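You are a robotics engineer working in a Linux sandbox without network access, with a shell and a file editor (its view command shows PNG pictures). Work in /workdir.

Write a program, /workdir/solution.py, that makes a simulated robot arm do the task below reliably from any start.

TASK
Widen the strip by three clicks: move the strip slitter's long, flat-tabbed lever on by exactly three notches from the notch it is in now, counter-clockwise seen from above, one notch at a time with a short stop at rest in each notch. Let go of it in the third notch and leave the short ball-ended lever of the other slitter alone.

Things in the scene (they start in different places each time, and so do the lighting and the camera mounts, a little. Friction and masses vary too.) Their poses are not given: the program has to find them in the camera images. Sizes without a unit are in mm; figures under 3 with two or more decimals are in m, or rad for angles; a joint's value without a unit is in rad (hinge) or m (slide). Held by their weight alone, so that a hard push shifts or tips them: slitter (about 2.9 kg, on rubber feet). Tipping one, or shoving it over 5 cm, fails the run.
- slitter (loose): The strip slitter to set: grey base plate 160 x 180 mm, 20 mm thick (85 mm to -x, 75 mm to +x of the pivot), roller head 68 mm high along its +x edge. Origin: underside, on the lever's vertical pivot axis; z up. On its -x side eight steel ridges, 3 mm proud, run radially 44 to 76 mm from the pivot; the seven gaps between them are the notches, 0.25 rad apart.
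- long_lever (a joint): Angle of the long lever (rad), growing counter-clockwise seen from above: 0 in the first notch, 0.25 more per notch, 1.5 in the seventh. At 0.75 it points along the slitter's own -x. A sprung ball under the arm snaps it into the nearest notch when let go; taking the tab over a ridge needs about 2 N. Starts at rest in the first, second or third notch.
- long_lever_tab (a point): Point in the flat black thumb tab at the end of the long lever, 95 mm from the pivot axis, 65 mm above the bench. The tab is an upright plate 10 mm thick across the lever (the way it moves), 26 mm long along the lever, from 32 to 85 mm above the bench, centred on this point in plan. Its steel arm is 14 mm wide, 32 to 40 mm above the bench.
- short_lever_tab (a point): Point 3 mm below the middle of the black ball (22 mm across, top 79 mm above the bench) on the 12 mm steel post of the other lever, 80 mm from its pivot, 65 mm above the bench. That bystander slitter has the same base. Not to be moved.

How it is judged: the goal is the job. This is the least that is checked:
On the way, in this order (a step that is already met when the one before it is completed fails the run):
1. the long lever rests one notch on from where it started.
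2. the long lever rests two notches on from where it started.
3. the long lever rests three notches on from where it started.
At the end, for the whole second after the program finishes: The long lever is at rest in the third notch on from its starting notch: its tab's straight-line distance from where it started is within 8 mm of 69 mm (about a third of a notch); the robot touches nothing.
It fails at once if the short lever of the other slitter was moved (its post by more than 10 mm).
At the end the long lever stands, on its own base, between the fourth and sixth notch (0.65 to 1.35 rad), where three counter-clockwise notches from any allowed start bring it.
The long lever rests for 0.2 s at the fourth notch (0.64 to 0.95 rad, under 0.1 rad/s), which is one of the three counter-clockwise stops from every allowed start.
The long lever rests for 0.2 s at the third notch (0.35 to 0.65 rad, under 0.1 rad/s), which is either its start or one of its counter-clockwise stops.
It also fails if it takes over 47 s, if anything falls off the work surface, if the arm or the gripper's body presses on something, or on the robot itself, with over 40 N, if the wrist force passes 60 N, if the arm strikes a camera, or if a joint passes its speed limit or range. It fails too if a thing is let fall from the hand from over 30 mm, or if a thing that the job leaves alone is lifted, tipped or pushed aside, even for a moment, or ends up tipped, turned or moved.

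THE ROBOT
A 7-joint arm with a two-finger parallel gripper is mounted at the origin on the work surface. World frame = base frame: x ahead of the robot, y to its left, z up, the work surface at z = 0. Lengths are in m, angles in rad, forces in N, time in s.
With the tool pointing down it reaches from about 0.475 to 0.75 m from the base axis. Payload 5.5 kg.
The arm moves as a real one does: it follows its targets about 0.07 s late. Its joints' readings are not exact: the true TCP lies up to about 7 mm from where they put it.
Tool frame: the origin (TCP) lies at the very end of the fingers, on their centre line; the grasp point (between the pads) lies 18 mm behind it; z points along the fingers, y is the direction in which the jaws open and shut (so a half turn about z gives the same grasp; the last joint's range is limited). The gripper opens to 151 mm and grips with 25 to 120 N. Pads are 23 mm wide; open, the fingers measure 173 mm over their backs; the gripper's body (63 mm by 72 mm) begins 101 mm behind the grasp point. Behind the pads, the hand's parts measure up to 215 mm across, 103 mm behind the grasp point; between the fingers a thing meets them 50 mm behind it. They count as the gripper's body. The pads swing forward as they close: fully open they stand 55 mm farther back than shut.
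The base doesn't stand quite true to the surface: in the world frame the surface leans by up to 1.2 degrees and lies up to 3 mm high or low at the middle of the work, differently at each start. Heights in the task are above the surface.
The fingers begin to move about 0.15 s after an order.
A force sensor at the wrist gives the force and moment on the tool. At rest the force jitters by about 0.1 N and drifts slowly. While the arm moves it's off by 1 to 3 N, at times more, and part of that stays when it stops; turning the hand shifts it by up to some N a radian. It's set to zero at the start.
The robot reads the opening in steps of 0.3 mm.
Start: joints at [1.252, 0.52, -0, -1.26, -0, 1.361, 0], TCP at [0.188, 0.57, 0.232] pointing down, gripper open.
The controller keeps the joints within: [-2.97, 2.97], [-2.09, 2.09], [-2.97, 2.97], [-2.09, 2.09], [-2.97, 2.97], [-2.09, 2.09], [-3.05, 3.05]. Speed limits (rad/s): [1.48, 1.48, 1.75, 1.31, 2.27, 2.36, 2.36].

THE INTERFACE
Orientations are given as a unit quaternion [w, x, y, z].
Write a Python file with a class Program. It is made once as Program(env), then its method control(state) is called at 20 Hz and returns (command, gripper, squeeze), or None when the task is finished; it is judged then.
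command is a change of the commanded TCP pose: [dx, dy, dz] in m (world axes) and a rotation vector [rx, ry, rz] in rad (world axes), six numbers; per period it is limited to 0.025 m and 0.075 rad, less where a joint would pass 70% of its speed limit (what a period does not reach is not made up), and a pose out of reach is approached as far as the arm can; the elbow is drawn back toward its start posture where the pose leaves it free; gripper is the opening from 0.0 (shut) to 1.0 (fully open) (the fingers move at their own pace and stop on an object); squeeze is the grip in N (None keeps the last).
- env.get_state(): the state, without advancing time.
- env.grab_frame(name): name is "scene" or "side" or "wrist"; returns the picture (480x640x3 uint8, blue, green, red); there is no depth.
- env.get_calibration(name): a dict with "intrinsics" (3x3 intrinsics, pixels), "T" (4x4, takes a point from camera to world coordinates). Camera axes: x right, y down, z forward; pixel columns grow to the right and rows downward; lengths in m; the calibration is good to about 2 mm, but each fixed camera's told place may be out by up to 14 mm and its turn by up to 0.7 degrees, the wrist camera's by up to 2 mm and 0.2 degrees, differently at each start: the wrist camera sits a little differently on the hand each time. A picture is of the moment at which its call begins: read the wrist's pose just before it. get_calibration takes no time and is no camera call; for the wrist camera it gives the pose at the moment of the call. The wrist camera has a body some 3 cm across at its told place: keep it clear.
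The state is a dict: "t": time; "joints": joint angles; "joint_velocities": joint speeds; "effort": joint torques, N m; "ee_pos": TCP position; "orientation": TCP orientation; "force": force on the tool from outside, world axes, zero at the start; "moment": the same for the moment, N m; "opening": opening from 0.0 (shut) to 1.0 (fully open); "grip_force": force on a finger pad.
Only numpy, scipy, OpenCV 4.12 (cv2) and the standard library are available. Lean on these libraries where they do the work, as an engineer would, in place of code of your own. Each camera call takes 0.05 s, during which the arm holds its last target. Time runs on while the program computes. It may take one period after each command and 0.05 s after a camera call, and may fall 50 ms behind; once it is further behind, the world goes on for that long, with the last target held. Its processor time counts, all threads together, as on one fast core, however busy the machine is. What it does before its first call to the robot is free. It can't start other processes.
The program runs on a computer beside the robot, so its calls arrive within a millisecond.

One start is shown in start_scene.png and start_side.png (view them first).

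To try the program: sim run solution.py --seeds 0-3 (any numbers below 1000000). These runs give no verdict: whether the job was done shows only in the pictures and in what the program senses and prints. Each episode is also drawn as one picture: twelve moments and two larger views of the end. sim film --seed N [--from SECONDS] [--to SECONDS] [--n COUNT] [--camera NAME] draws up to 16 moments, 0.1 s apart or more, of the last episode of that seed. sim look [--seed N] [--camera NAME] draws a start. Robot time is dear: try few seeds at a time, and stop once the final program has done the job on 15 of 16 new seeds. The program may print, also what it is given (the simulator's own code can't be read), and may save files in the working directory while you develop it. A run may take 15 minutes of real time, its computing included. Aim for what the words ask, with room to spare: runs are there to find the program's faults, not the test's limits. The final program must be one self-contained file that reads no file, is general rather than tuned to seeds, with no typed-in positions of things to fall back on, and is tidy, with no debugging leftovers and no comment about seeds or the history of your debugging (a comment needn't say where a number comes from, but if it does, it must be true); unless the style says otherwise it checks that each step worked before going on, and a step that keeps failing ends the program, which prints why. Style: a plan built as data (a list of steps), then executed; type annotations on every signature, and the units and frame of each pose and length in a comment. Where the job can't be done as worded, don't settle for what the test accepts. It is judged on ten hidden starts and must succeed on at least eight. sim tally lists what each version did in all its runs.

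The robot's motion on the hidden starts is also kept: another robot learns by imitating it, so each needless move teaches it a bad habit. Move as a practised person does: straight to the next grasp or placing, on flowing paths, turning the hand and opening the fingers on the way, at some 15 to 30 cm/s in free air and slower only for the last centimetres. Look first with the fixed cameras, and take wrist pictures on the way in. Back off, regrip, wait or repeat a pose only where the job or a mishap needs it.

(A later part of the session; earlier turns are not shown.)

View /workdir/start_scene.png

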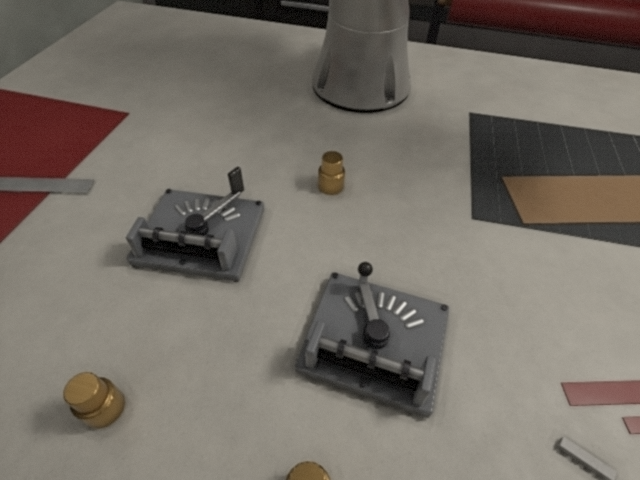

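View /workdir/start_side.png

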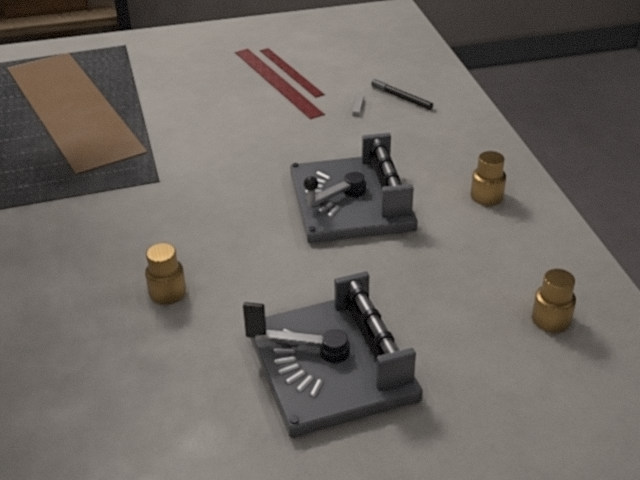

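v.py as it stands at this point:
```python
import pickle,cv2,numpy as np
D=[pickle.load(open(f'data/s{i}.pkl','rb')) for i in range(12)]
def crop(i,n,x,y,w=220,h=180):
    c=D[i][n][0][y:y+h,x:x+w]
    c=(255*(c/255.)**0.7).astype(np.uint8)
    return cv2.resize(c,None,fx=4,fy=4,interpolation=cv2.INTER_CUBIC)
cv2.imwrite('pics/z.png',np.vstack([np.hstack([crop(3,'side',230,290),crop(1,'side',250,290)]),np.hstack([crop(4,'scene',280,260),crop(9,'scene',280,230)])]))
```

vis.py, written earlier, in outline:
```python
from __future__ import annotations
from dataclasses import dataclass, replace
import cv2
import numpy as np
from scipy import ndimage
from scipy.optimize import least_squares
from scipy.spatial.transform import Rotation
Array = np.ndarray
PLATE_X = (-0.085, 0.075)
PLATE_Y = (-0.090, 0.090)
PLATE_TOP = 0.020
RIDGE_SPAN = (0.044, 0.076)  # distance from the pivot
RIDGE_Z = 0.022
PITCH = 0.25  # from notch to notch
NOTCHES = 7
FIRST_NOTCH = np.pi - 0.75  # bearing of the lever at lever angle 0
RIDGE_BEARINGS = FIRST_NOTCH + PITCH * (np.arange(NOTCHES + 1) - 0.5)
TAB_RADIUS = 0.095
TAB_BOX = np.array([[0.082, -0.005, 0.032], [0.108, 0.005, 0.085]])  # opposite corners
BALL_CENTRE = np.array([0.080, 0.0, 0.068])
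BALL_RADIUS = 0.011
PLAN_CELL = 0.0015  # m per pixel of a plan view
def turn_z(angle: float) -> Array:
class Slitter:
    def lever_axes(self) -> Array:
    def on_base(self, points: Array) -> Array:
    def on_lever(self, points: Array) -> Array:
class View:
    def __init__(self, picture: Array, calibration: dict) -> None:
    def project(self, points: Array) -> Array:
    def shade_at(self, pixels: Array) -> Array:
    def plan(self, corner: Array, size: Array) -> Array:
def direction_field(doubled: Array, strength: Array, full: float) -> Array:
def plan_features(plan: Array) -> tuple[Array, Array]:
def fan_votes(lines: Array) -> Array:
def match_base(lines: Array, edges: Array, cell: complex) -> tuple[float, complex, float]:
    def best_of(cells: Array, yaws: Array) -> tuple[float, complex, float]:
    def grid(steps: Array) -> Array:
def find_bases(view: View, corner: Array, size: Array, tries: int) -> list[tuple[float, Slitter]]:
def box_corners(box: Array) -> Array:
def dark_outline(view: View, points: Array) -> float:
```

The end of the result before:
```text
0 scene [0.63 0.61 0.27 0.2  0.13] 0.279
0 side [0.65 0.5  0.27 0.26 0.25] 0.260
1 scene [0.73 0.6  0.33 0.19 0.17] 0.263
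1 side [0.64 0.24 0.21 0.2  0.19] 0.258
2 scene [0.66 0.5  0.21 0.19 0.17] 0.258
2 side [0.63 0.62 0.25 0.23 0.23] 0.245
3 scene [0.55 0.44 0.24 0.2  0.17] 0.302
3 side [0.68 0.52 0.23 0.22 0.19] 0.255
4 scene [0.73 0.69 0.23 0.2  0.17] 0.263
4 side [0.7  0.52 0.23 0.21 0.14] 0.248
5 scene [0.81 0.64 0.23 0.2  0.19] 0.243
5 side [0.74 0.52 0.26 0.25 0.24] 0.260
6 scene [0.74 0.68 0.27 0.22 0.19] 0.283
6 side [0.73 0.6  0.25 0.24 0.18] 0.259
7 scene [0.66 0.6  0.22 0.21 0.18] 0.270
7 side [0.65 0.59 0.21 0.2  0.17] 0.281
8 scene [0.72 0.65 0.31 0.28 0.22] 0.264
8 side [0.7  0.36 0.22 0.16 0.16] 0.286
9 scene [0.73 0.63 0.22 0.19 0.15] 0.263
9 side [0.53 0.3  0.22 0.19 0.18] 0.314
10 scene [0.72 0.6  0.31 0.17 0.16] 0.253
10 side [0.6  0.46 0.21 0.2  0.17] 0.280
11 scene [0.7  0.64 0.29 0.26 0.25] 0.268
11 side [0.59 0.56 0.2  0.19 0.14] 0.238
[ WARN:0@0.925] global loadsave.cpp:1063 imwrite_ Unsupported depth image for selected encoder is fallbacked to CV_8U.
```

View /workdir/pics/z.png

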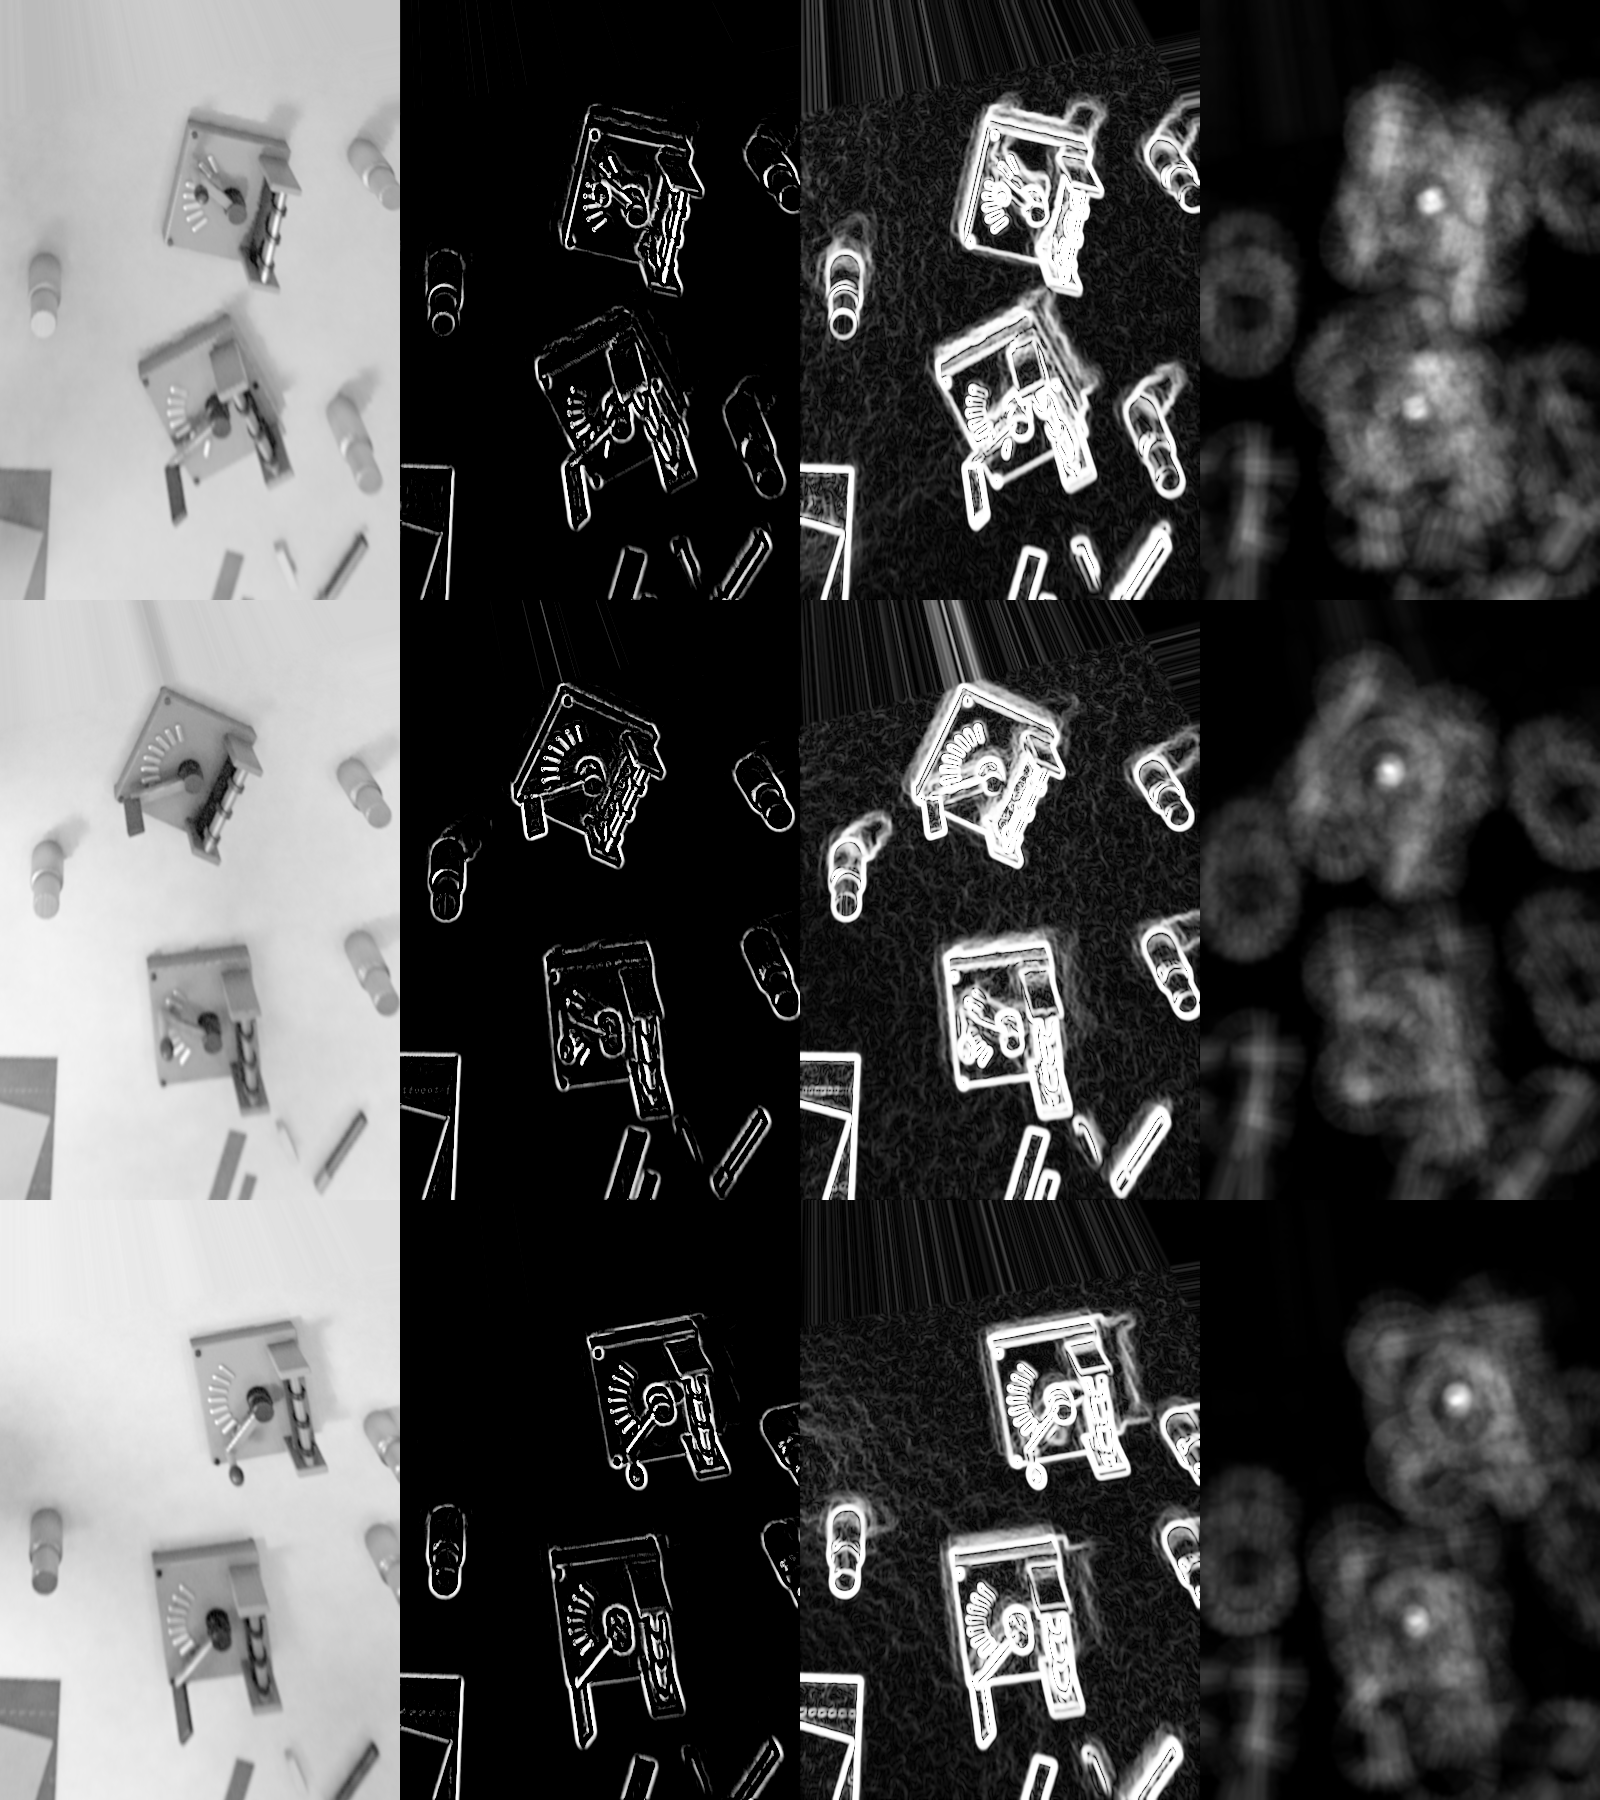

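```bash
cd /workdir; cat vis.py > probe.py; cat >> probe.py <<'E'

import pickle
def ease(u): u=np.clip(u,0,1); return u*u*(3-2*u)
class Program:
    def __init__(self, env):
        self.env=env; self.g=self.run()
    def control(self,state):
        self.s=state
        return next(self.g,None)
    def run(self):
        env=self.env
        v=View(env.grab_frame('scene'),env.get_calibration('scene'))
        f=find_bases(v,np.array([0.3,-0.45]),np.array([0.6,0.9]),5)[:2]
        L=[lever_scores(v,b) for _,b in f]
        k=int(np.argmax([l[0].max()-l[1].max() for l in L]))
        sl=replace(f[k][1],lever=PITCH*np.argmax(L[k][0]))
        goal=sl.on_lever(np.array([0.095,0,0.115])); ax=-sl.lever_axes()[:,0]; psi=np.arctan2(ax[1],ax[0])
        p0=self.s['ee_pos']; R0=Rotation.from_quat(self.s['orientation'],scalar_first=True); print(R0.as_matrix(), env.get_state()['t'])
        cyl=lambda p:np.array([np.hypot(*p[:2]),np.arctan2(p[1],p[0]),p[2]])
        a,b=cyl(p0),cyl(goal); N=70; cp=p0.copy(); cy=1.252; log=[]; pics=[]
        for i in range(1,N+30):
            u=ease(i/N); c=a+(b-a)*u; c[2]=a[2]+(b[2]-a[2])*ease((i-N+20)/35)
            p=np.array([c[0]*np.cos(c[1]),c[0]*np.sin(c[1]),c[2]]); y=1.252+(psi-1.252)*u
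            log.append((self.s,cp.copy(),cy))
            if i in (52,58,64,70,76,82,98):
                cal=env.get_calibration('wrist'); st=env.get_state(); pics.append((env.grab_frame('wrist'),cal,st))
            cmd=np.r_[p-cp,0,0,y-cy]; cp,cy=p,y
            yield cmd,0.27,25
        pickle.dump(dict(log=log,pics=pics,sl=(sl.origin,sl.axes,sl.lever)),open('/workdir/data/w_%d.pkl'%(sl.origin[0]*1e4),'wb')); print(sl)
E
sim run probe.py --seeds 1-4; ls data pics
```

```text
seed 1: ran (6.82 s, 0.17 s of it while the program computed)
  peaks (forces smoothed over 0.04 s; joint_speed as a share of its limit): {'wrist_N': 7.09, 'joint_speed': 0.35}
  printed:
    [[ 3.13409529e-01  9.49618064e-01 -2.05938011e-05]
     [ 9.49618063e-01 -3.13409529e-01 -3.71249633e-05]
     [-4.17088292e-05 -7.92092823e-06 -9.99999999e-01]] 0.2167
    Slitter(origin=array([ 0.5955, -0.1725,  0.    ]), axes=array([[ 0.89228845, -0.45146575,  0.        ],
           [ 0.45146575,  0.89228845,  0.        ],
           [ 0.        ,  0.        ,  1.        ]]), lever=np.float64(0.0))
seed 2: ran (6.82 s, 0.17 s of it while the program computed)
  peaks (forces smoothed over 0.04 s; joint_speed as a share of its limit): {'wrist_N': 4.02, 'joint_speed': 0.22}
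  printed:
    [[ 3.13379995e-01  9.49627811e-01 -4.89194530e-06]
     [ 9.49627810e-01 -3.13379995e-01 -4.07371558e-05]
     [-4.02181738e-05  8.12068237e-06 -9.99999999e-01]] 0.2167
    Slitter(origin=array([0.5775, 0.1695, 0.    ]), axes=array([[ 0.92430238,  0.38166099,  0.        ],
           [-0.38166099,  0.92430238, -0.        ],
           [-0.        ,  0.        ,  1.        ]]), lever=np.float64(0.25))
seed 3: ran (6.82 s, 0.17 s of it while the program computed)
  peaks (forces smoothed over 0.04 s; joint_speed as a share of its limit): {'wrist_N': 6.58, 'joint_speed': 0.32}
  printed:
    [[ 3.13433827e-01  9.49610044e-01 -3.37645902e-05]
     [ 9.49610044e-01 -3.13433827e-01  5.35774548e-08]
     [-1.05320870e-05 -3.20799870e-05 -9.99999999e-01]] 0.2167
    Slitter(origin=array([ 0.564, -0.168,  0.   ]), axes=array([[ 0.99609462, -0.08829223,  0.        ],
           [ 0.08829223,  0.99609462,  0.        ],
           [ 0.        ,  0.        ,  1.        ]]), lever=np.float64(0.0))
seed 4: ran (6.8 s, 0.15 s of it while the program computed)
  peaks (forces smoothed over 0.04 s; joint_speed as a share of its limit): {'wrist_N': 4.75, 'joint_speed': 0.22}
  printed:
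    [[ 3.13375146e-01  9.49629411e-01 -1.39676130e-05]
     [ 9.49629411e-01 -3.13375146e-01  8.78727046e-06]
     [ 3.96754772e-06 -1.60177682e-05 -1.00000000e+00]] 0.2
    Slitter(origin=array([0.66 , 0.177, 0.   ]), axes=array([[ 0.91648481,  0.40006948,  0.        ],
           [-0.40006948,  0.91648481, -0.        ],
           [-0.        ,  0.        ,  1.        ]]), lever=np.float64(0.25))
seed 1 drawn, picture: /workdir/pics/film_16_1.png
seed 2 drawn, picture: /workdir/pics/film_16_2.png
seed 3 drawn, picture: /workdir/pics/film_16_3.png
seed 4 drawn, picture: /workdir/pics/film_16_4.png
4 run
data:
s0.pkl
s1.pkl
s10.pkl
s11.pkl
s2.pkl
s3.pkl
s4.pkl
s5.pkl
s6.pkl
s7.pkl
s8.pkl
s9.pkl
w_5640.pkl
w_5775.pkl
w_5954.pkl
w_6599.pkl

pics:
all_scene.png
all_side.png
film_16_1.png
film_16_2.png
film_16_3.png
film_16_4.png
look_1.png
look_2.png
look_3.png
look_4.png
z.png
```

```bash
cd /workdir; cat > v.py <<'E'
import pickle,cv2,numpy as np,glob
from scipy.spatial.transform import Rotation as R
np.set_printoptions(precision=2,suppress=True,linewidth=200)
D=[pickle.load(open(f,'rb')) for f in sorted(glob.glob('data/w_*'))]
cv2.imwrite('pics/z.png',np.vstack([np.hstack([d['pics'][k][0] for k in (1,3,6)]) for d in D]))
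for s,cp,cy in D[0]['log'][::3]:
    M=R.from_quat(s['orientation'],scalar_first=True).as_matrix()
    print('%.2f'%s['t'],cp*1000,(s['ee_pos']-cp)*1000,'%.4f'%(np.arctan2(M[1,0],M[0,0])-cy),M[:2,2]*1000,s['force'],s['opening'].__round__(3),s['joints'])
E
python3 v.py
```

View /workdir/pics/z.png

```text
0.00 [188.04 569.78 232.  ] [0. 0. 0.] -0.0000 [-0.03  0.  ] [0. 0. 0.] 1.0 [ 1.25  0.52 -0.   -1.26  0.    1.36  0.  ]
0.37 [192.35 567.78 232.  ] [-2.73  1.29 -0.  ] 0.0063 [-0.12  0.12] [-1.35  0.56 -0.83] 1.0 [ 1.25  0.52 -0.   -1.26  0.    1.36  0.  ]
0.52 [204.68 561.83 232.  ] [-6.06  2.95 -0.  ] 0.0144 [-0.1   0.02] [-1.53 -0.65 -0.17] 0.891 [ 1.24  0.52 -0.01 -1.27  0.    1.36  0.  ]
0.67 [223.95 551.81 232.  ] [-8.87  4.7  -0.02] 0.0217 [-0.08  0.  ] [-0.65  1.08 -0.27] 0.729 [ 1.21  0.51 -0.02 -1.27  0.01  1.36  0.01]
0.82 [248.93 537.44 232.  ] [-11.1    6.58  -0.03] 0.0280 [-0.09  0.01] [-0.36  1.89 -1.91] 0.535 [ 1.18  0.51 -0.04 -1.28  0.02  1.35  0.02]
0.97 [278.26 518.38 232.  ] [-12.79   8.62  -0.01] 0.0337 [-0.07  0.05] [-1.38  1.5  -1.4 ] 0.374 [ 1.14  0.5  -0.06 -1.3   0.03  1.35  0.03]
1.12 [310.48 494.35 232.  ] [-13.84  10.74  -0.01] 0.0386 [-0.08  0.03] [ 1.02  1.18 -1.77] 0.27 [ 1.09  0.49 -0.08 -1.31  0.04  1.34  0.04]
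1.27 [344.1  465.23 232.  ] [-14.21  12.88  -0.02] 0.0427 [-0.02  0.01] [-0.1   0.52  0.31] 0.27 [ 1.04  0.48 -0.11 -1.33  0.05  1.34  0.05]
1.42 [377.64 431.11 232.  ] [-14.02  14.99  -0.02] 0.0461 [-0.02  0.04] [1.03 0.03 0.07] 0.27 [ 0.98  0.46 -0.14 -1.35  0.06  1.33  0.06]
1.57 [409.67 392.34 232.  ] [-13.2   16.9   -0.01] 0.0487 [0.03 0.02] [-0.18 -1.49  0.27] 0.27 [ 0.92  0.45 -0.17 -1.37  0.07  1.33  0.08]
1.72 [438.96 349.52 232.  ] [-11.89  18.52  -0.01] 0.0505 [0.05 0.01] [ 2.25 -0.21  1.81] 0.27 [ 0.85  0.44 -0.2  -1.39  0.09  1.32  0.1 ]
1.87 [464.46 303.5  232.  ] [-10.2   19.75  -0.01] 0.0516 [ 0.05 -0.01] [ 0.91 -0.8  -1.17] 0.27 [ 0.78  0.43 -0.23 -1.41  0.1   1.32  0.12]
2.02 [485.43 255.32 232.  ] [-8.21 20.54 -0.  ] 0.0519 [ 0.07 -0.  ] [-0.37  1.82  1.02] 0.27 [ 0.71  0.41 -0.26 -1.43  0.11  1.31  0.14]
2.17 [501.43 206.16 232.  ] [-6.1  20.8  -0.01] 0.0515 [ 0.03 -0.03] [-0.51  0.54 -0.67] 0.27 [ 0.64  0.4  -0.29 -1.45  0.11  1.3   0.16]
2.32 [512.38 157.27 232.  ] [-3.95 20.54  0.02] 0.0503 [ 0.1  -0.02] [ 2.2  -1.03 -0.87] 0.27 [ 0.57  0.39 -0.31 -1.47  0.12  1.3   0.18]
2.47 [518.48 109.85 232.  ] [-1.99 19.78 -0.02] 0.0483 [-0.   -0.04] [ 0.05 -0.5   0.17] 0.27 [ 0.5   0.38 -0.34 -1.49  0.13  1.29  0.2 ]
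2.62 [520.28  65.06 232.  ] [-0.23 18.58  0.01] 0.0456 [ 0.04 -0.03] [ 0.25 -0.2  -2.25] 0.27 [ 0.43  0.37 -0.36 -1.51  0.13  1.29  0.22]
2.77 [518.52  23.89 231.72] [ 1.16 16.91  0.26] 0.0421 [ 0.02 -0.04] [ 0.85 -1.4  -0.65] 0.27 [ 0.37  0.35 -0.38 -1.53  0.13  1.29  0.24]
2.97 [514.15 -12.81 227.76] [ 2.21 15.18  2.1 ] 0.0381 [0.16 0.1 ] [ 0.9  -1.46 -0.91] 0.27 [ 0.31  0.35 -0.39 -1.55  0.14  1.28  0.26]
3.12 [508.21 -44.34 219.83] [ 2.74 12.69  3.73] 0.0329 [ 0.17 -0.08] [-2.23 -0.3  -0.01] 0.27 [ 0.25  0.34 -0.41 -1.57  0.14  1.26  0.28]
3.32 [501.77 -70.18 208.8 ] [ 2.88 10.42  4.92] 0.0273 [0.21 0.07] [ 1.16 -1.97  0.57] 0.27 [ 0.2   0.34 -0.41 -1.6   0.14  1.23  0.29]
3.47 [495.87 -89.88 195.57] [2.46 7.65 5.76] 0.0206 [ 0.05 -0.01] [-0.66 -1.07 -0.14] 0.27 [ 0.16  0.34 -0.41 -1.63  0.14  1.2   0.3 ]
3.67 [ 491.43 -103.03  181.  ] [1.85 4.9  6.27] 0.0133 [ 0.28 -0.02] [ 0.01 -1.08  0.61] 0.27 [ 0.12  0.35 -0.4  -1.65  0.15  1.17  0.31]
3.82 [ 489.2  -109.21  166.  ] [0.71 1.8  6.34] 0.0051 [-0.02 -0.09] [ 1.12 -0.66  0.15] 0.27 [ 0.09  0.36 -0.39 -1.68  0.15  1.13  0.32]
4.02 [ 489.04 -109.63  151.43] [ 0.12 -0.06  6.11] 0.0000 [ 0.23 -0.11] [ 0.71 -1.21 -0.11] 0.27 [ 0.07  0.38 -0.37 -1.7   0.15  1.09  0.32]
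4.17 [ 489.04 -109.63  138.2 ] [0.03 0.   5.43] 0.0000 [0.   0.01] [ 0.37 -0.05 -0.81] 0.27 [ 0.05  0.39 -0.35 -1.71  0.15  1.06  0.32]
4.37 [ 489.04 -109.63  127.17] [ 0.06 -0.04  4.41] 0.0000 [ 0.1  -0.06] [-0.06 -1.07 -0.04] 0.27 [ 0.03  0.41 -0.33 -1.73  0.15  1.03  0.32]
4.52 [ 489.04 -109.63  119.24] [-0.01 -0.01  3.  ] 0.0000 [-0.08  0.  ] [-0.44  0.14 -0.98] 0.27 [ 0.02  0.42 -0.31 -1.74  0.14  1.01  0.32]
4.72 [ 489.04 -109.63  115.28] [-0.    0.01  1.24] 0.0000 [-0.06  0.03] [-0.16  0.15 -0.91] 0.27 [ 0.01  0.42 -0.29 -1.74  0.14  1.    0.33]
4.87 [ 489.04 -109.63  115.  ] [-0.01 -0.01 -0.01] 0.0000 [-0.1   0.02] [-0.32  0.06 -0.22] 0.27 [-0.01  0.42 -0.28 -1.74  0.13  0.99  0.33]
5.02 [ 489.04 -109.63  115.  ] [0.03 0.03 0.  ] 0.0000 [0.01 0.05] [-0.34 -0.11 -0.14] 0.27 [-0.02  0.42 -0.26 -1.74  0.13  0.99  0.34]
5.17 [ 489.04 -109.63  115.  ] [ 0.01 -0.01 -0.  ] -0.0000 [-0.02 -0.  ] [-0.25 -0.09 -0.29] 0.27 [-0.03  0.42 -0.25 -1.74  0.12  0.99  0.34]
5.32 [ 489.04 -109.63  115.  ] [ 0.03 -0.01  0.01] 0.0000 [0.01 0.02] [-0.31 -0.16 -0.2 ] 0.27 [-0.04  0.42 -0.24 -1.74  0.11  0.99  0.35]
```

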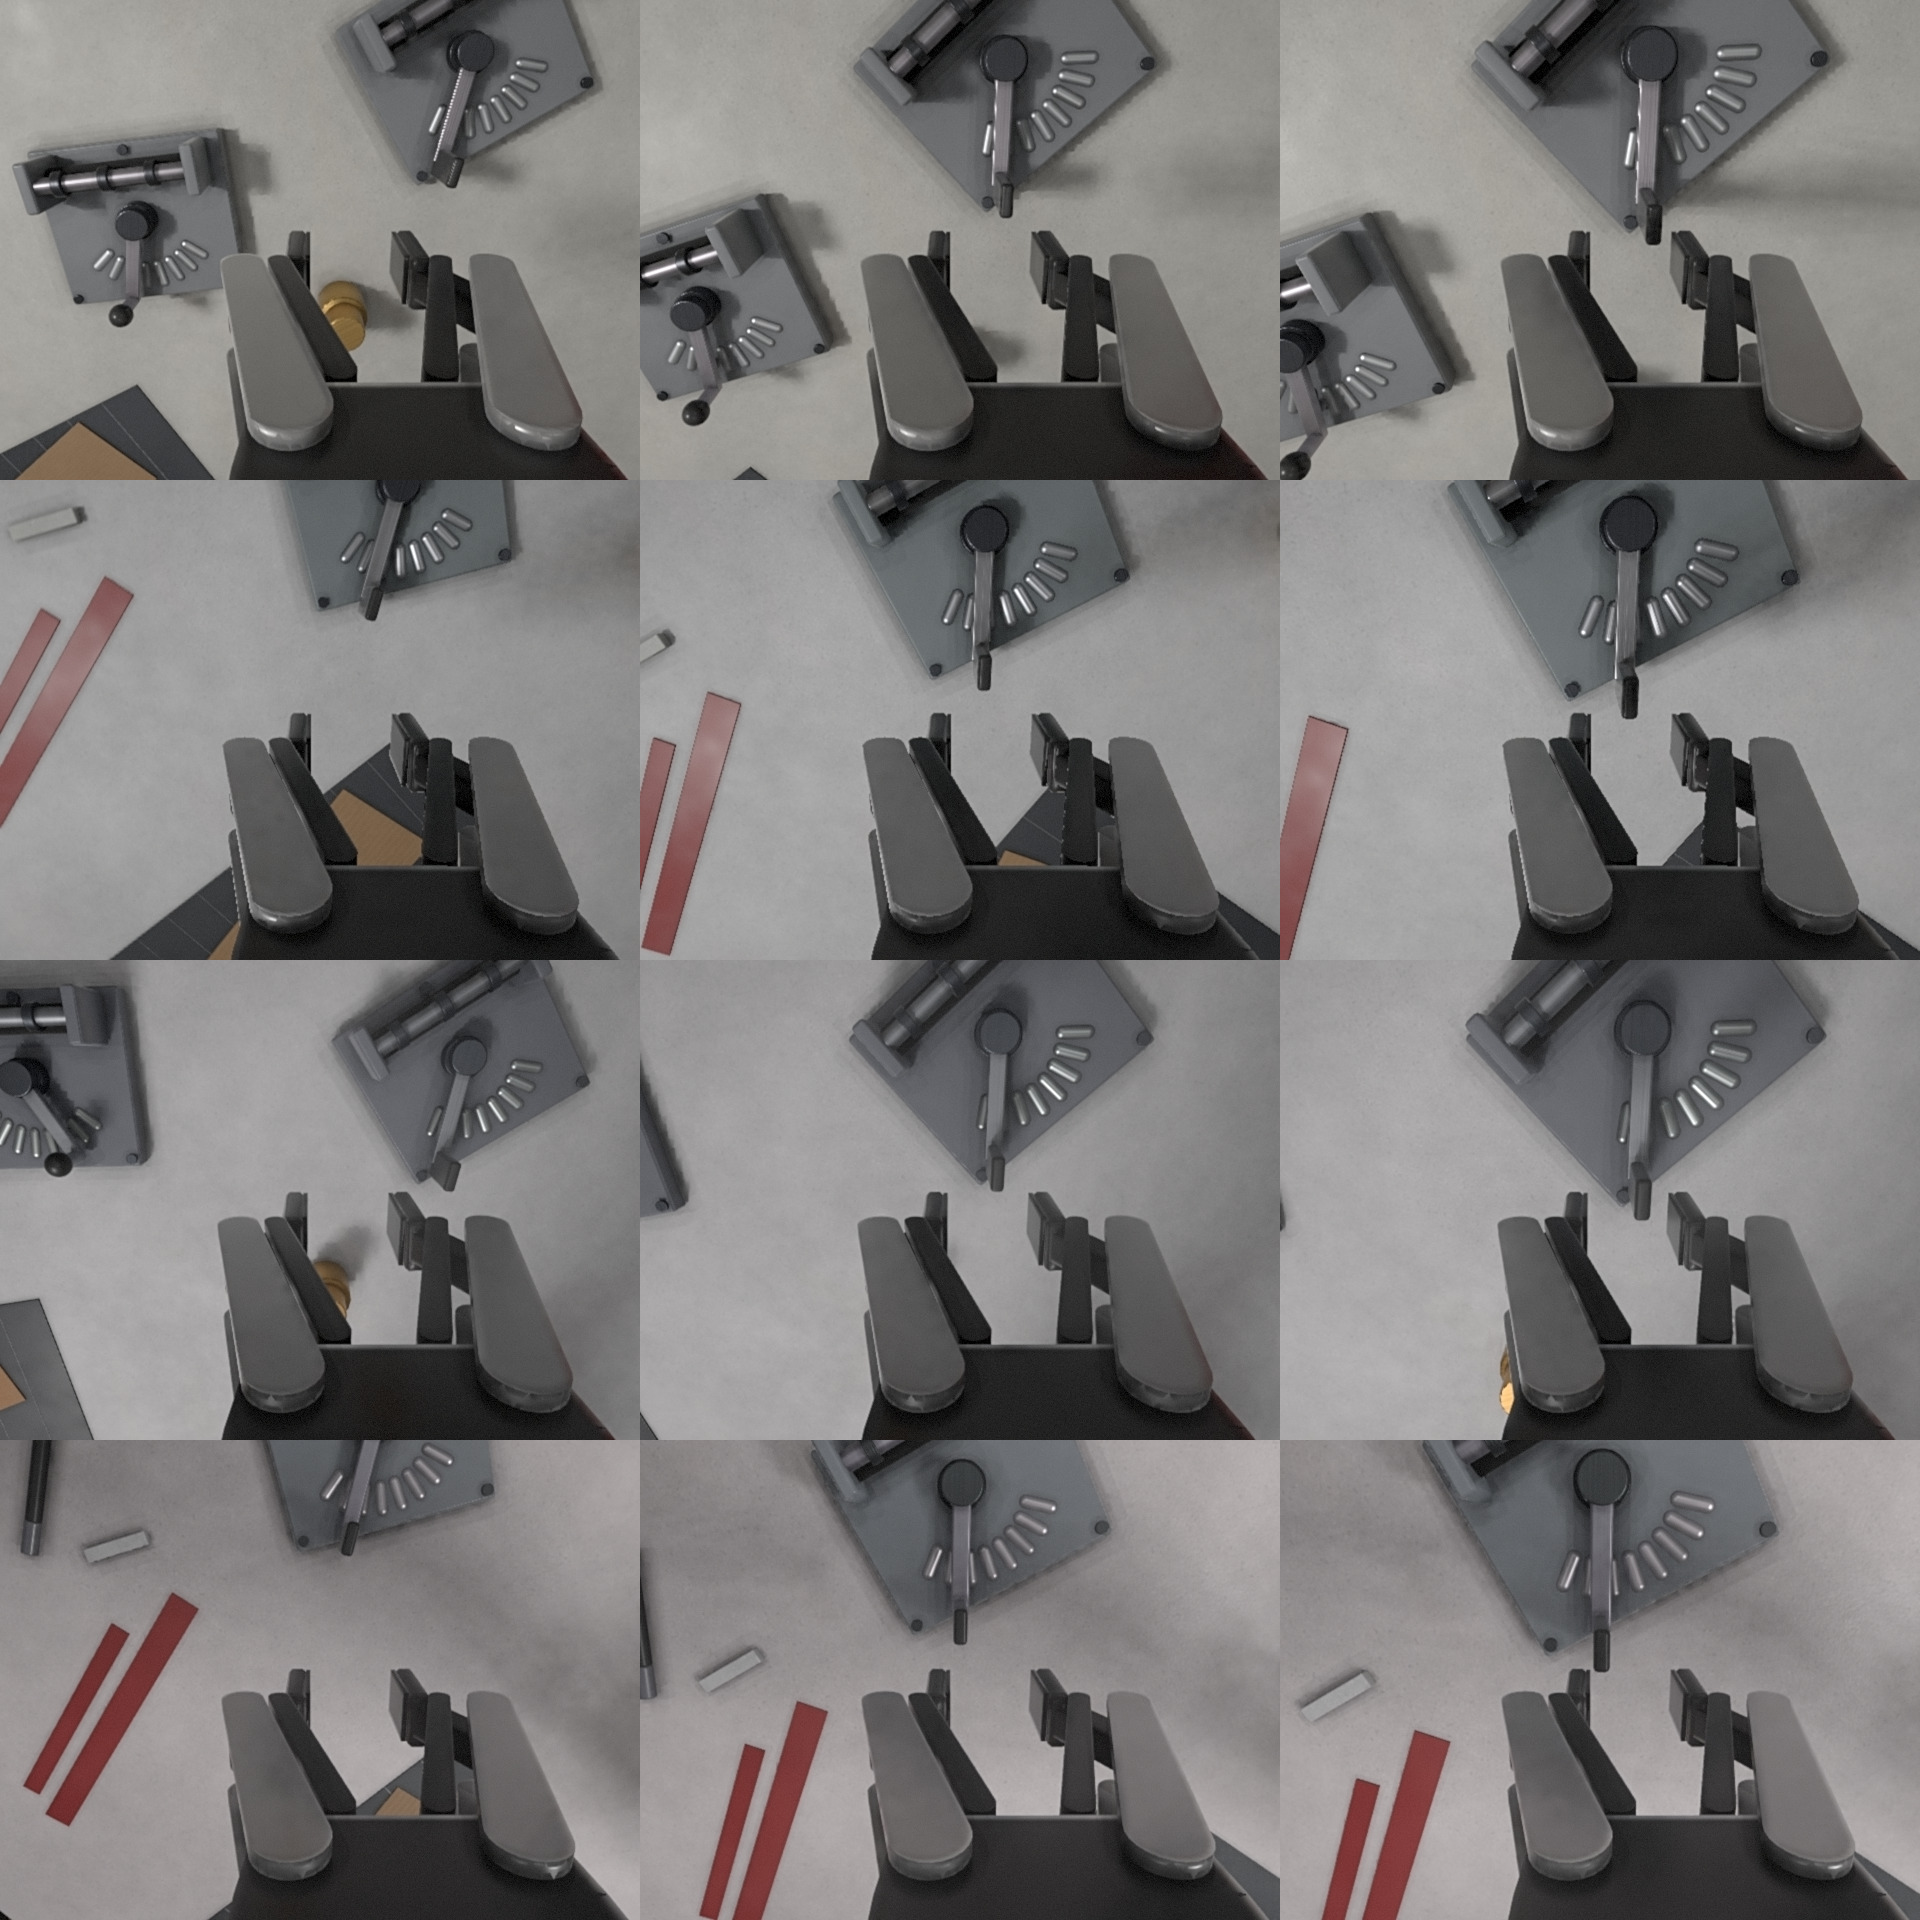

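```bash
cd /workdir; cat > fit.py <<'E'
from vis import *
HUB_RADIUS = 0.0155
HUB_TOP = 0.045
RIDGE_HALF_WIDTH = 0.0045
ARM_HALF_WIDTH = 0.007
ARM_TOP = 0.040

@dataclass(frozen=True)
class Edges:
    """Sample points on the edges that show from above."""

    points: Array  # m, in the lever's frame where `on_lever`, else in the slitter's
    outward: Array  # horizontal unit normals, same frame
    on_lever: Array
    dark: Array  # whether the part is darker than what lies around it
    part: Array

def slitter_edges() -> Edges:
    rows = []

    def add(start, end, count, outward, part, on_lever=False, dark=False, axes=np.eye(3)):
        rows.extend((axes @ point, axes @ outward, on_lever, dark, part) for point in np.linspace(start, end, count))

    (near, thin, _), (far, _, top) = TAB_BOX
    add((PLATE_X[0], -0.08, PLATE_TOP), (PLATE_X[0], 0.08, PLATE_TOP), 30, (-1, 0, 0), "plate", dark=True)
    add((far, -0.002, top), (far, 0.002, top), 4, (1, 0, 0), "tab", True, True)
    for side in (-1, 1):
        add((-0.075, side * PLATE_Y[1], PLATE_TOP), (0.01, side * PLATE_Y[1], PLATE_TOP), 16, (0, side, 0), "plate", dark=True)
        add((0.022, side * ARM_HALF_WIDTH, ARM_TOP), (0.074, side * ARM_HALF_WIDTH, ARM_TOP), 14, (0, side, 0), "arm", True)
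        add((near + 0.008, -side * thin, top), (far - 0.003, -side * thin, top), 8, (0, side, 0), "tab", True, True)
        for bearing in RIDGE_BEARINGS:
            add((0.052, side * RIDGE_HALF_WIDTH, PLATE_TOP), (0.068, side * RIDGE_HALF_WIDTH, PLATE_TOP), 3, (0, side, 0), "ridge", dark=True, axes=turn_z(bearing))
    for bearing in np.linspace(0, 2 * np.pi, 32, endpoint=False):
        add((HUB_RADIUS, 0, HUB_TOP), (HUB_RADIUS, 0, HUB_TOP), 1, (1, 0, 0), "hub", dark=True, axes=turn_z(bearing))
    return Edges(*(np.array(column) for column in zip(*rows)))

EDGES = slitter_edges()

def edge_pixels(view, slitter, points):
    return view.project(np.where(EDGES.on_lever[:, None], slitter.on_lever(points), slitter.on_base(points)))

def find_edges(view, slitter, reach):
    pixels = edge_pixels(view, slitter, EDGES.points)
    normals = edge_pixels(view, slitter, EDGES.points + 0.001 * EDGES.outward) - pixels
    scale = np.linalg.norm(normals, axis=1, keepdims=True)
    normals /= scale
    steps = np.linspace(-1, 1, 41) * reach * 1000 * scale.mean()
    at = pixels[:, None] + steps[:, None] * normals[:, None]
    rise = view.shade_at(at + normals[:, None]) - view.shade_at(at - normals[:, None])
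    rise = np.nan_to_num(np.where(EDGES.dark[:, None], rise, np.abs(rise)))
    peaks = (rise == ndimage.maximum_filter1d(rise, 3, axis=1)) & (rise > 0.04)
    peaks[:, [0, -1]] = False
    best = np.argmax(peaks * np.sqrt(np.abs(rise)) * np.exp(-np.linspace(-1, 1, 41) ** 2), axis=1)
    rows = np.arange(len(best))
    return at[rows, best], normals, peaks[rows, best]

def fit_slitter(view, guess):
    def moved(change):
        return Slitter(guess.origin + change[:3], Rotation.from_rotvec(change[3:6]).as_matrix() @ guess.axes, guess.lever + change[6])
    doubt = np.array([0.01, 0.01, 0.004, 0.003, 0.003, 0.1, 0.1])
    change = np.zeros(7)
    for reach in (0.005, 0.003, 0.002):
        targets, normals, seen = find_edges(view, moved(change), reach)
        def misses(change):
            gaps = ((edge_pixels(view, moved(change), EDGES.points) - targets) * normals).sum(axis=1)
            return np.concatenate([gaps[seen], change / doubt])
        change = least_squares(misses, change, loss="soft_l1", f_scale=0.7, x_scale=doubt, max_nfev=6).x
    res=np.full(len(seen),np.nan); res[seen]=misses(change)[:-7]
    return moved(change), res, targets
E
cat > t3.py <<'E'
import pickle,glob,time
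from fit import *
cv2.setNumThreads(1)
np.set_printoptions(precision=1,suppress=True,linewidth=200)
ims=[]
for f in sorted(glob.glob('data/w_*')):
    d=pickle.load(open(f,'rb')); g=Slitter(*d['sl']); print(f,g.origin*1000)
    for k,(im,cal,st) in enumerate(d['pics']):
        t=time.time(); v=View(im,cal)
        lines,edges=plan_features(v.plan(g.origin[:2]-0.15,np.array([.3,.3])))
        sc,b=find_bases(v,g.origin[:2]-0.13,np.array([.26,.26]),1)[0]
        t1=time.time()
        s,res,tg=fit_slitter(v,replace(b,lever=g.lever)); t2=time.time()
        print(k,'%.2f'%sc,b.origin*1000,s.origin*1000,Rotation.from_matrix(s.axes).as_rotvec()*1000,'%.3f'%s.lever,s.on_lever(np.array([.095,0,.07]))*1000,' '.join('%s %.1f/%.2f'%(p,np.nanmedian(res[EDGES.part==p]),np.mean(np.abs(res[EDGES.part==p])<1.5)) for p in ('plate','hub','ridge','arm','tab')),'%.3f %.3f'%(t1-t,t2-t1))
        if k==6:
            o=cv2.resize(im[:260,170:570],None,fx=2.4,fy=2.4,interpolation=cv2.INTER_CUBIC)
            for p,q,r in zip(edge_pixels(v,s,EDGES.points),tg,res):
                cv2.circle(o,tuple(((p-[170,0]+.5)*2.4).astype(int)),1,(0,0,255),-1)
                if np.isfinite(r): cv2.circle(o,tuple(((q-[170,0]+.5)*2.4).astype(int)),1,(0,255,0),-1)
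            ims.append(o)
cv2.imwrite('pics/z.png',np.vstack([np.hstack(ims[:2]),np.hstack(ims[2:4])]))
E
python3 t3.py 2>&1 | grep -v Warn
```

View /workdir/pics/z.png

```text
  print(k,'%.2f'%sc,b.origin*1000,s.origin*1000,Rotation.from_matrix(s.axes).as_rotvec()*1000,'%.3f'%s.lever,s.on_lever(np.array([.095,0,.07]))*1000,' '.join('%s %.1f/%.2f'%(p,np.nanmedian(res[EDGES.part==p]),np.mean(np.abs(res[EDGES.part==p])<1.5)) for p in ('plate','hub','ridge','arm','tab')),'%.3f %.3f'%(t1-t,t2-t1))
data/w_5640.pkl [ 564. -168.    0.]
0 0.48 [ 561.5 -179.5    0. ] [ 560.2 -175.    12.7] [-40.7  -0.1  69.8] 0.032 [ 484.3 -114.9   80.2] plate -0.2/0.40 hub -0.1/0.72 ridge -0.8/0.54 arm 0.5/1.00 tab 0.1/0.55 0.078 0.034
1 0.64 [ 560.  -179.5    0. ] [ 558.4 -179.9    5.1] [-0.2 -0.1 82.1] -0.002 [ 483.9 -120.8   75. ] plate 0.0/0.29 hub -0.4/0.59 ridge -1.2/0.62 arm 0.4/1.00 tab 0.6/0.55 0.060 0.025
2 0.70 [ 558.5 -179.5    0. ] [ 557.3 -182.4    4.3] [-2.   2.2 80.5] -0.008 [ 483.4 -122.7   74.4] plate -0.2/0.79 hub -0.2/0.59 ridge -0.7/0.58 arm 0.6/0.93 tab 0.9/0.75 0.064 0.026
3 0.70 [ 560. -181.    0.] [ 557.6 -183.7    1.5] [-2.7  0.3 70.2] 0.008 [ 483.2 -124.4   71.3] plate -0.2/0.73 hub -0.7/0.53 ridge -0.8/0.62 arm 0.9/0.79 tab 1.0/0.90 0.060 0.024
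4 0.67 [ 560. -181.    0.] [ 557.9 -183.8    0.4] [-11.8   0.3  71.6] 0.017 [ 482.9 -124.7   69.7] plate -0.1/0.63 hub -1.3/0.47 ridge -1.0/0.52 arm 1.0/0.79 tab 0.7/0.80 0.063 0.023
5 0.66 [ 558.5 -185.5    0. ] [ 557.3 -183.7   -0.2] [-2.  -0.6 76.1] 0.001 [ 482.9 -124.3   69.7] plate -0.2/0.56 hub 0.0/0.50 ridge -1.0/0.56 arm 1.1/0.71 tab 1.5/0.60 0.061 0.024
6 0.64 [ 558.5 -182.5    0. ] [ 557.4 -183.6   -0.2] [-4.9  0.2 77.9] 0.004 [ 482.9 -124.4   69.5] plate -0.1/0.61 hub -0.6/0.53 ridge -0.9/0.46 arm 1.1/0.68 tab 1.3/0.60 0.062 0.024
data/w_5775.pkl [577.5 169.5   0. ]
0 0.66 [581. 161.   0.] [580.5 159.    1.4] [   0.5   -0.9 -411.8] 0.249 [522.3 234.2  71.4] plate -0.1/0.47 hub nan/0.00 ridge -0.7/0.44 arm 0.5/0.93 tab 0.5/1.00 0.067 0.021
1 0.75 [581.  162.5   0. ] [581.3 160.2   4.4] [   1.     0.2 -412.3] 0.257 [522.6 234.8  74.5] plate -0.1/0.68 hub -0.8/0.19 ridge -0.8/0.46 arm 0.5/1.00 tab 0.8/1.00 0.062 0.029
2 0.75 [581.  162.5   0. ] [581.8 160.8   4. ] [   2.     0.7 -410.9] 0.263 [522.6 234.9  74.2] plate -0.0/0.69 hub -0.3/0.50 ridge -1.1/0.44 arm 0.5/0.96 tab 0.9/0.95 0.063 0.019
3 0.76 [581.  162.5   0. ] [582.  160.8   3.8] [   1.1    0.4 -408.9] 0.262 [522.7 234.9  73.9] plate -0.0/0.81 hub -0.5/0.47 ridge -1.0/0.50 arm 0.8/0.89 tab 0.7/0.95 0.062 0.023
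4 0.75 [581.  162.5   0. ] [582.1 160.9   3.5] [   0.3    1.3 -408.4] 0.265 [522.6 234.9  73.7] plate -0.0/0.77 hub -0.6/0.50 ridge -1.0/0.46 arm 0.8/0.79 tab 0.9/0.85 0.076 0.029
5 0.74 [581.  162.5   0. ] [582.  161.1   2.9] [   1.6    0.4 -406.8] 0.261 [522.6 235.1  73. ] plate -0.0/0.79 hub -0.8/0.47 ridge -1.2/0.46 arm 1.0/0.75 tab 1.1/0.80 0.067 0.024
6 0.74 [581.  162.5   0. ] [582.  161.    2.9] [   1.4    0.6 -408.6] 0.265 [522.5 234.9  73. ] plate -0.1/0.73 hub -0.7/0.47 ridge -1.2/0.46 arm 0.6/0.75 tab 1.0/0.75 0.066 0.019
data/w_5954.pkl [ 595.5 -172.5    0. ]
0 0.56 [ 587.  -179.5    0. ] [ 590.4 -174.6   12.2] [ -1.1  -4.2 449.4] 0.008 [ 499.2 -147.2   81.8] plate 0.0/0.61 hub -0.6/0.69 ridge -1.4/0.12 arm -0.9/0.61 tab 0.4/0.60 0.066 0.025
1 0.68 [ 587. -181.    0.] [ 588.5 -181.8    2.5] [  1.5   5.5 450.4] -0.005 [ 498.2 -153.4   73. ] plate -0.1/0.94 hub -0.3/0.59 ridge -1.0/0.35 arm 0.7/0.86 tab 0.4/1.00 0.058 0.022
2 0.75 [ 585.5 -181.     0. ] [ 588.  -182.4    1.8] [  3.9   4.8 447.9] -0.006 [ 497.9 -153.8   72.4] plate -0.1/0.94 hub -0.5/0.59 ridge -1.0/0.46 arm 0.9/0.93 tab 0.4/1.00 0.075 0.034
3 0.73 [ 585.5 -181.     0. ] [ 587.9 -182.6    2.2] [ 16.    1.4 445.4] -0.017 [ 498.1 -153.7   73. ] plate -0.1/0.90 hub 0.0/0.53 ridge -0.9/0.44 arm 0.7/0.89 tab 0.5/1.00 0.070 0.033
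4 0.73 [ 587.  -182.5    0. ] [ 587.8 -182.6    1.9] [ 17.    1.1 443.4] -0.015 [ 498.  -153.7   72.8] plate -0.1/0.87 hub -0.4/0.50 ridge -1.3/0.46 arm 0.8/0.71 tab 0.6/1.00 0.076 0.026
5 0.74 [ 587.  -182.5    0. ] [ 587.9 -182.7    1.7] [ 15.4   0.5 445.1] -0.015 [ 497.9 -153.8   72.5] plate -0.1/0.87 hub -0.0/0.41 ridge -1.1/0.46 arm 1.1/0.68 tab 0.6/1.00 0.066 0.023
6 0.74 [ 587.  -182.5    0. ] [ 587.8 -182.7    1.4] [ 13.6   0.  444.2] -0.012 [ 497.8 -153.9   72.1] plate -0.1/0.87 hub 0.2/0.41 ridge -1.4/0.38 arm 1.0/0.71 tab 0.7/1.00 0.063 0.026
data/w_6599.pkl [660. 177.   0.]
0 0.47 [675.5 183.5   0. ] [676.8 181.8  -3.9] [  -0.1   -0.1 -313.8] 0.261 [610.8 250.1  66.1] plate 0.0/0.26 hub nan/0.00 ridge -0.1/0.29 arm 0.7/0.21 tab 1.6/0.00 0.061 0.019
1 0.60 [677. 173.   0.] [678.4 176.   10.7] [   0.7    2.5 -474.9] 0.293 [621.9 252.2  81. ] plate -0.8/0.39 hub nan/0.00 ridge 1.0/0.40 arm 1.3/0.68 tab 0.9/0.90 0.056 0.022
2 0.58 [675.5 176.    0. ] [677.2 177.7   6.1] [  11.6    0.8 -418.6] 0.243 [620.  252.8  76.9] plate -0.0/0.73 hub -0.7/0.38 ridge 0.4/0.25 arm 0.7/0.86 tab 0.7/0.65 0.066 0.024
3 0.59 [675.5 173.    0. ] [678.7 175.1   3. ] [   7.5    1.6 -447.2] 0.272 [621.5 250.5  73.6] plate -0.5/0.42 hub -0.9/0.50 ridge 0.6/0.31 arm 0.5/0.86 tab 0.7/1.00 0.061 0.024
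4 0.61 [675.5 173.    0. ] [678.2 174.7   1. ] [   1.8    0.9 -448. ] 0.271 [621.2 250.5  71.2] plate -0.2/0.40 hub -0.7/0.53 ridge 0.2/0.35 arm 0.8/0.93 tab 0.3/1.00 0.062 0.023
5 0.59 [675.5 173.    0. ] [678.4 174.7   1. ] [   0.7   -0.1 -444.7] 0.269 [621.2 250.5  71. ] plate 0.0/0.42 hub -0.6/0.50 ridge 0.4/0.40 arm 1.0/0.82 tab 0.5/1.00 0.064 0.022
6 0.59 [675.5 173.    0. ] [678.3 175.    1.2] [   8.5    2.4 -442.8] 0.264 [621.4 250.5  71.9] plate -0.2/0.40 hub -0.5/0.53 ridge 0.3/0.29 arm 0.7/0.89 tab 0.7/0.95 0.072 0.026
```

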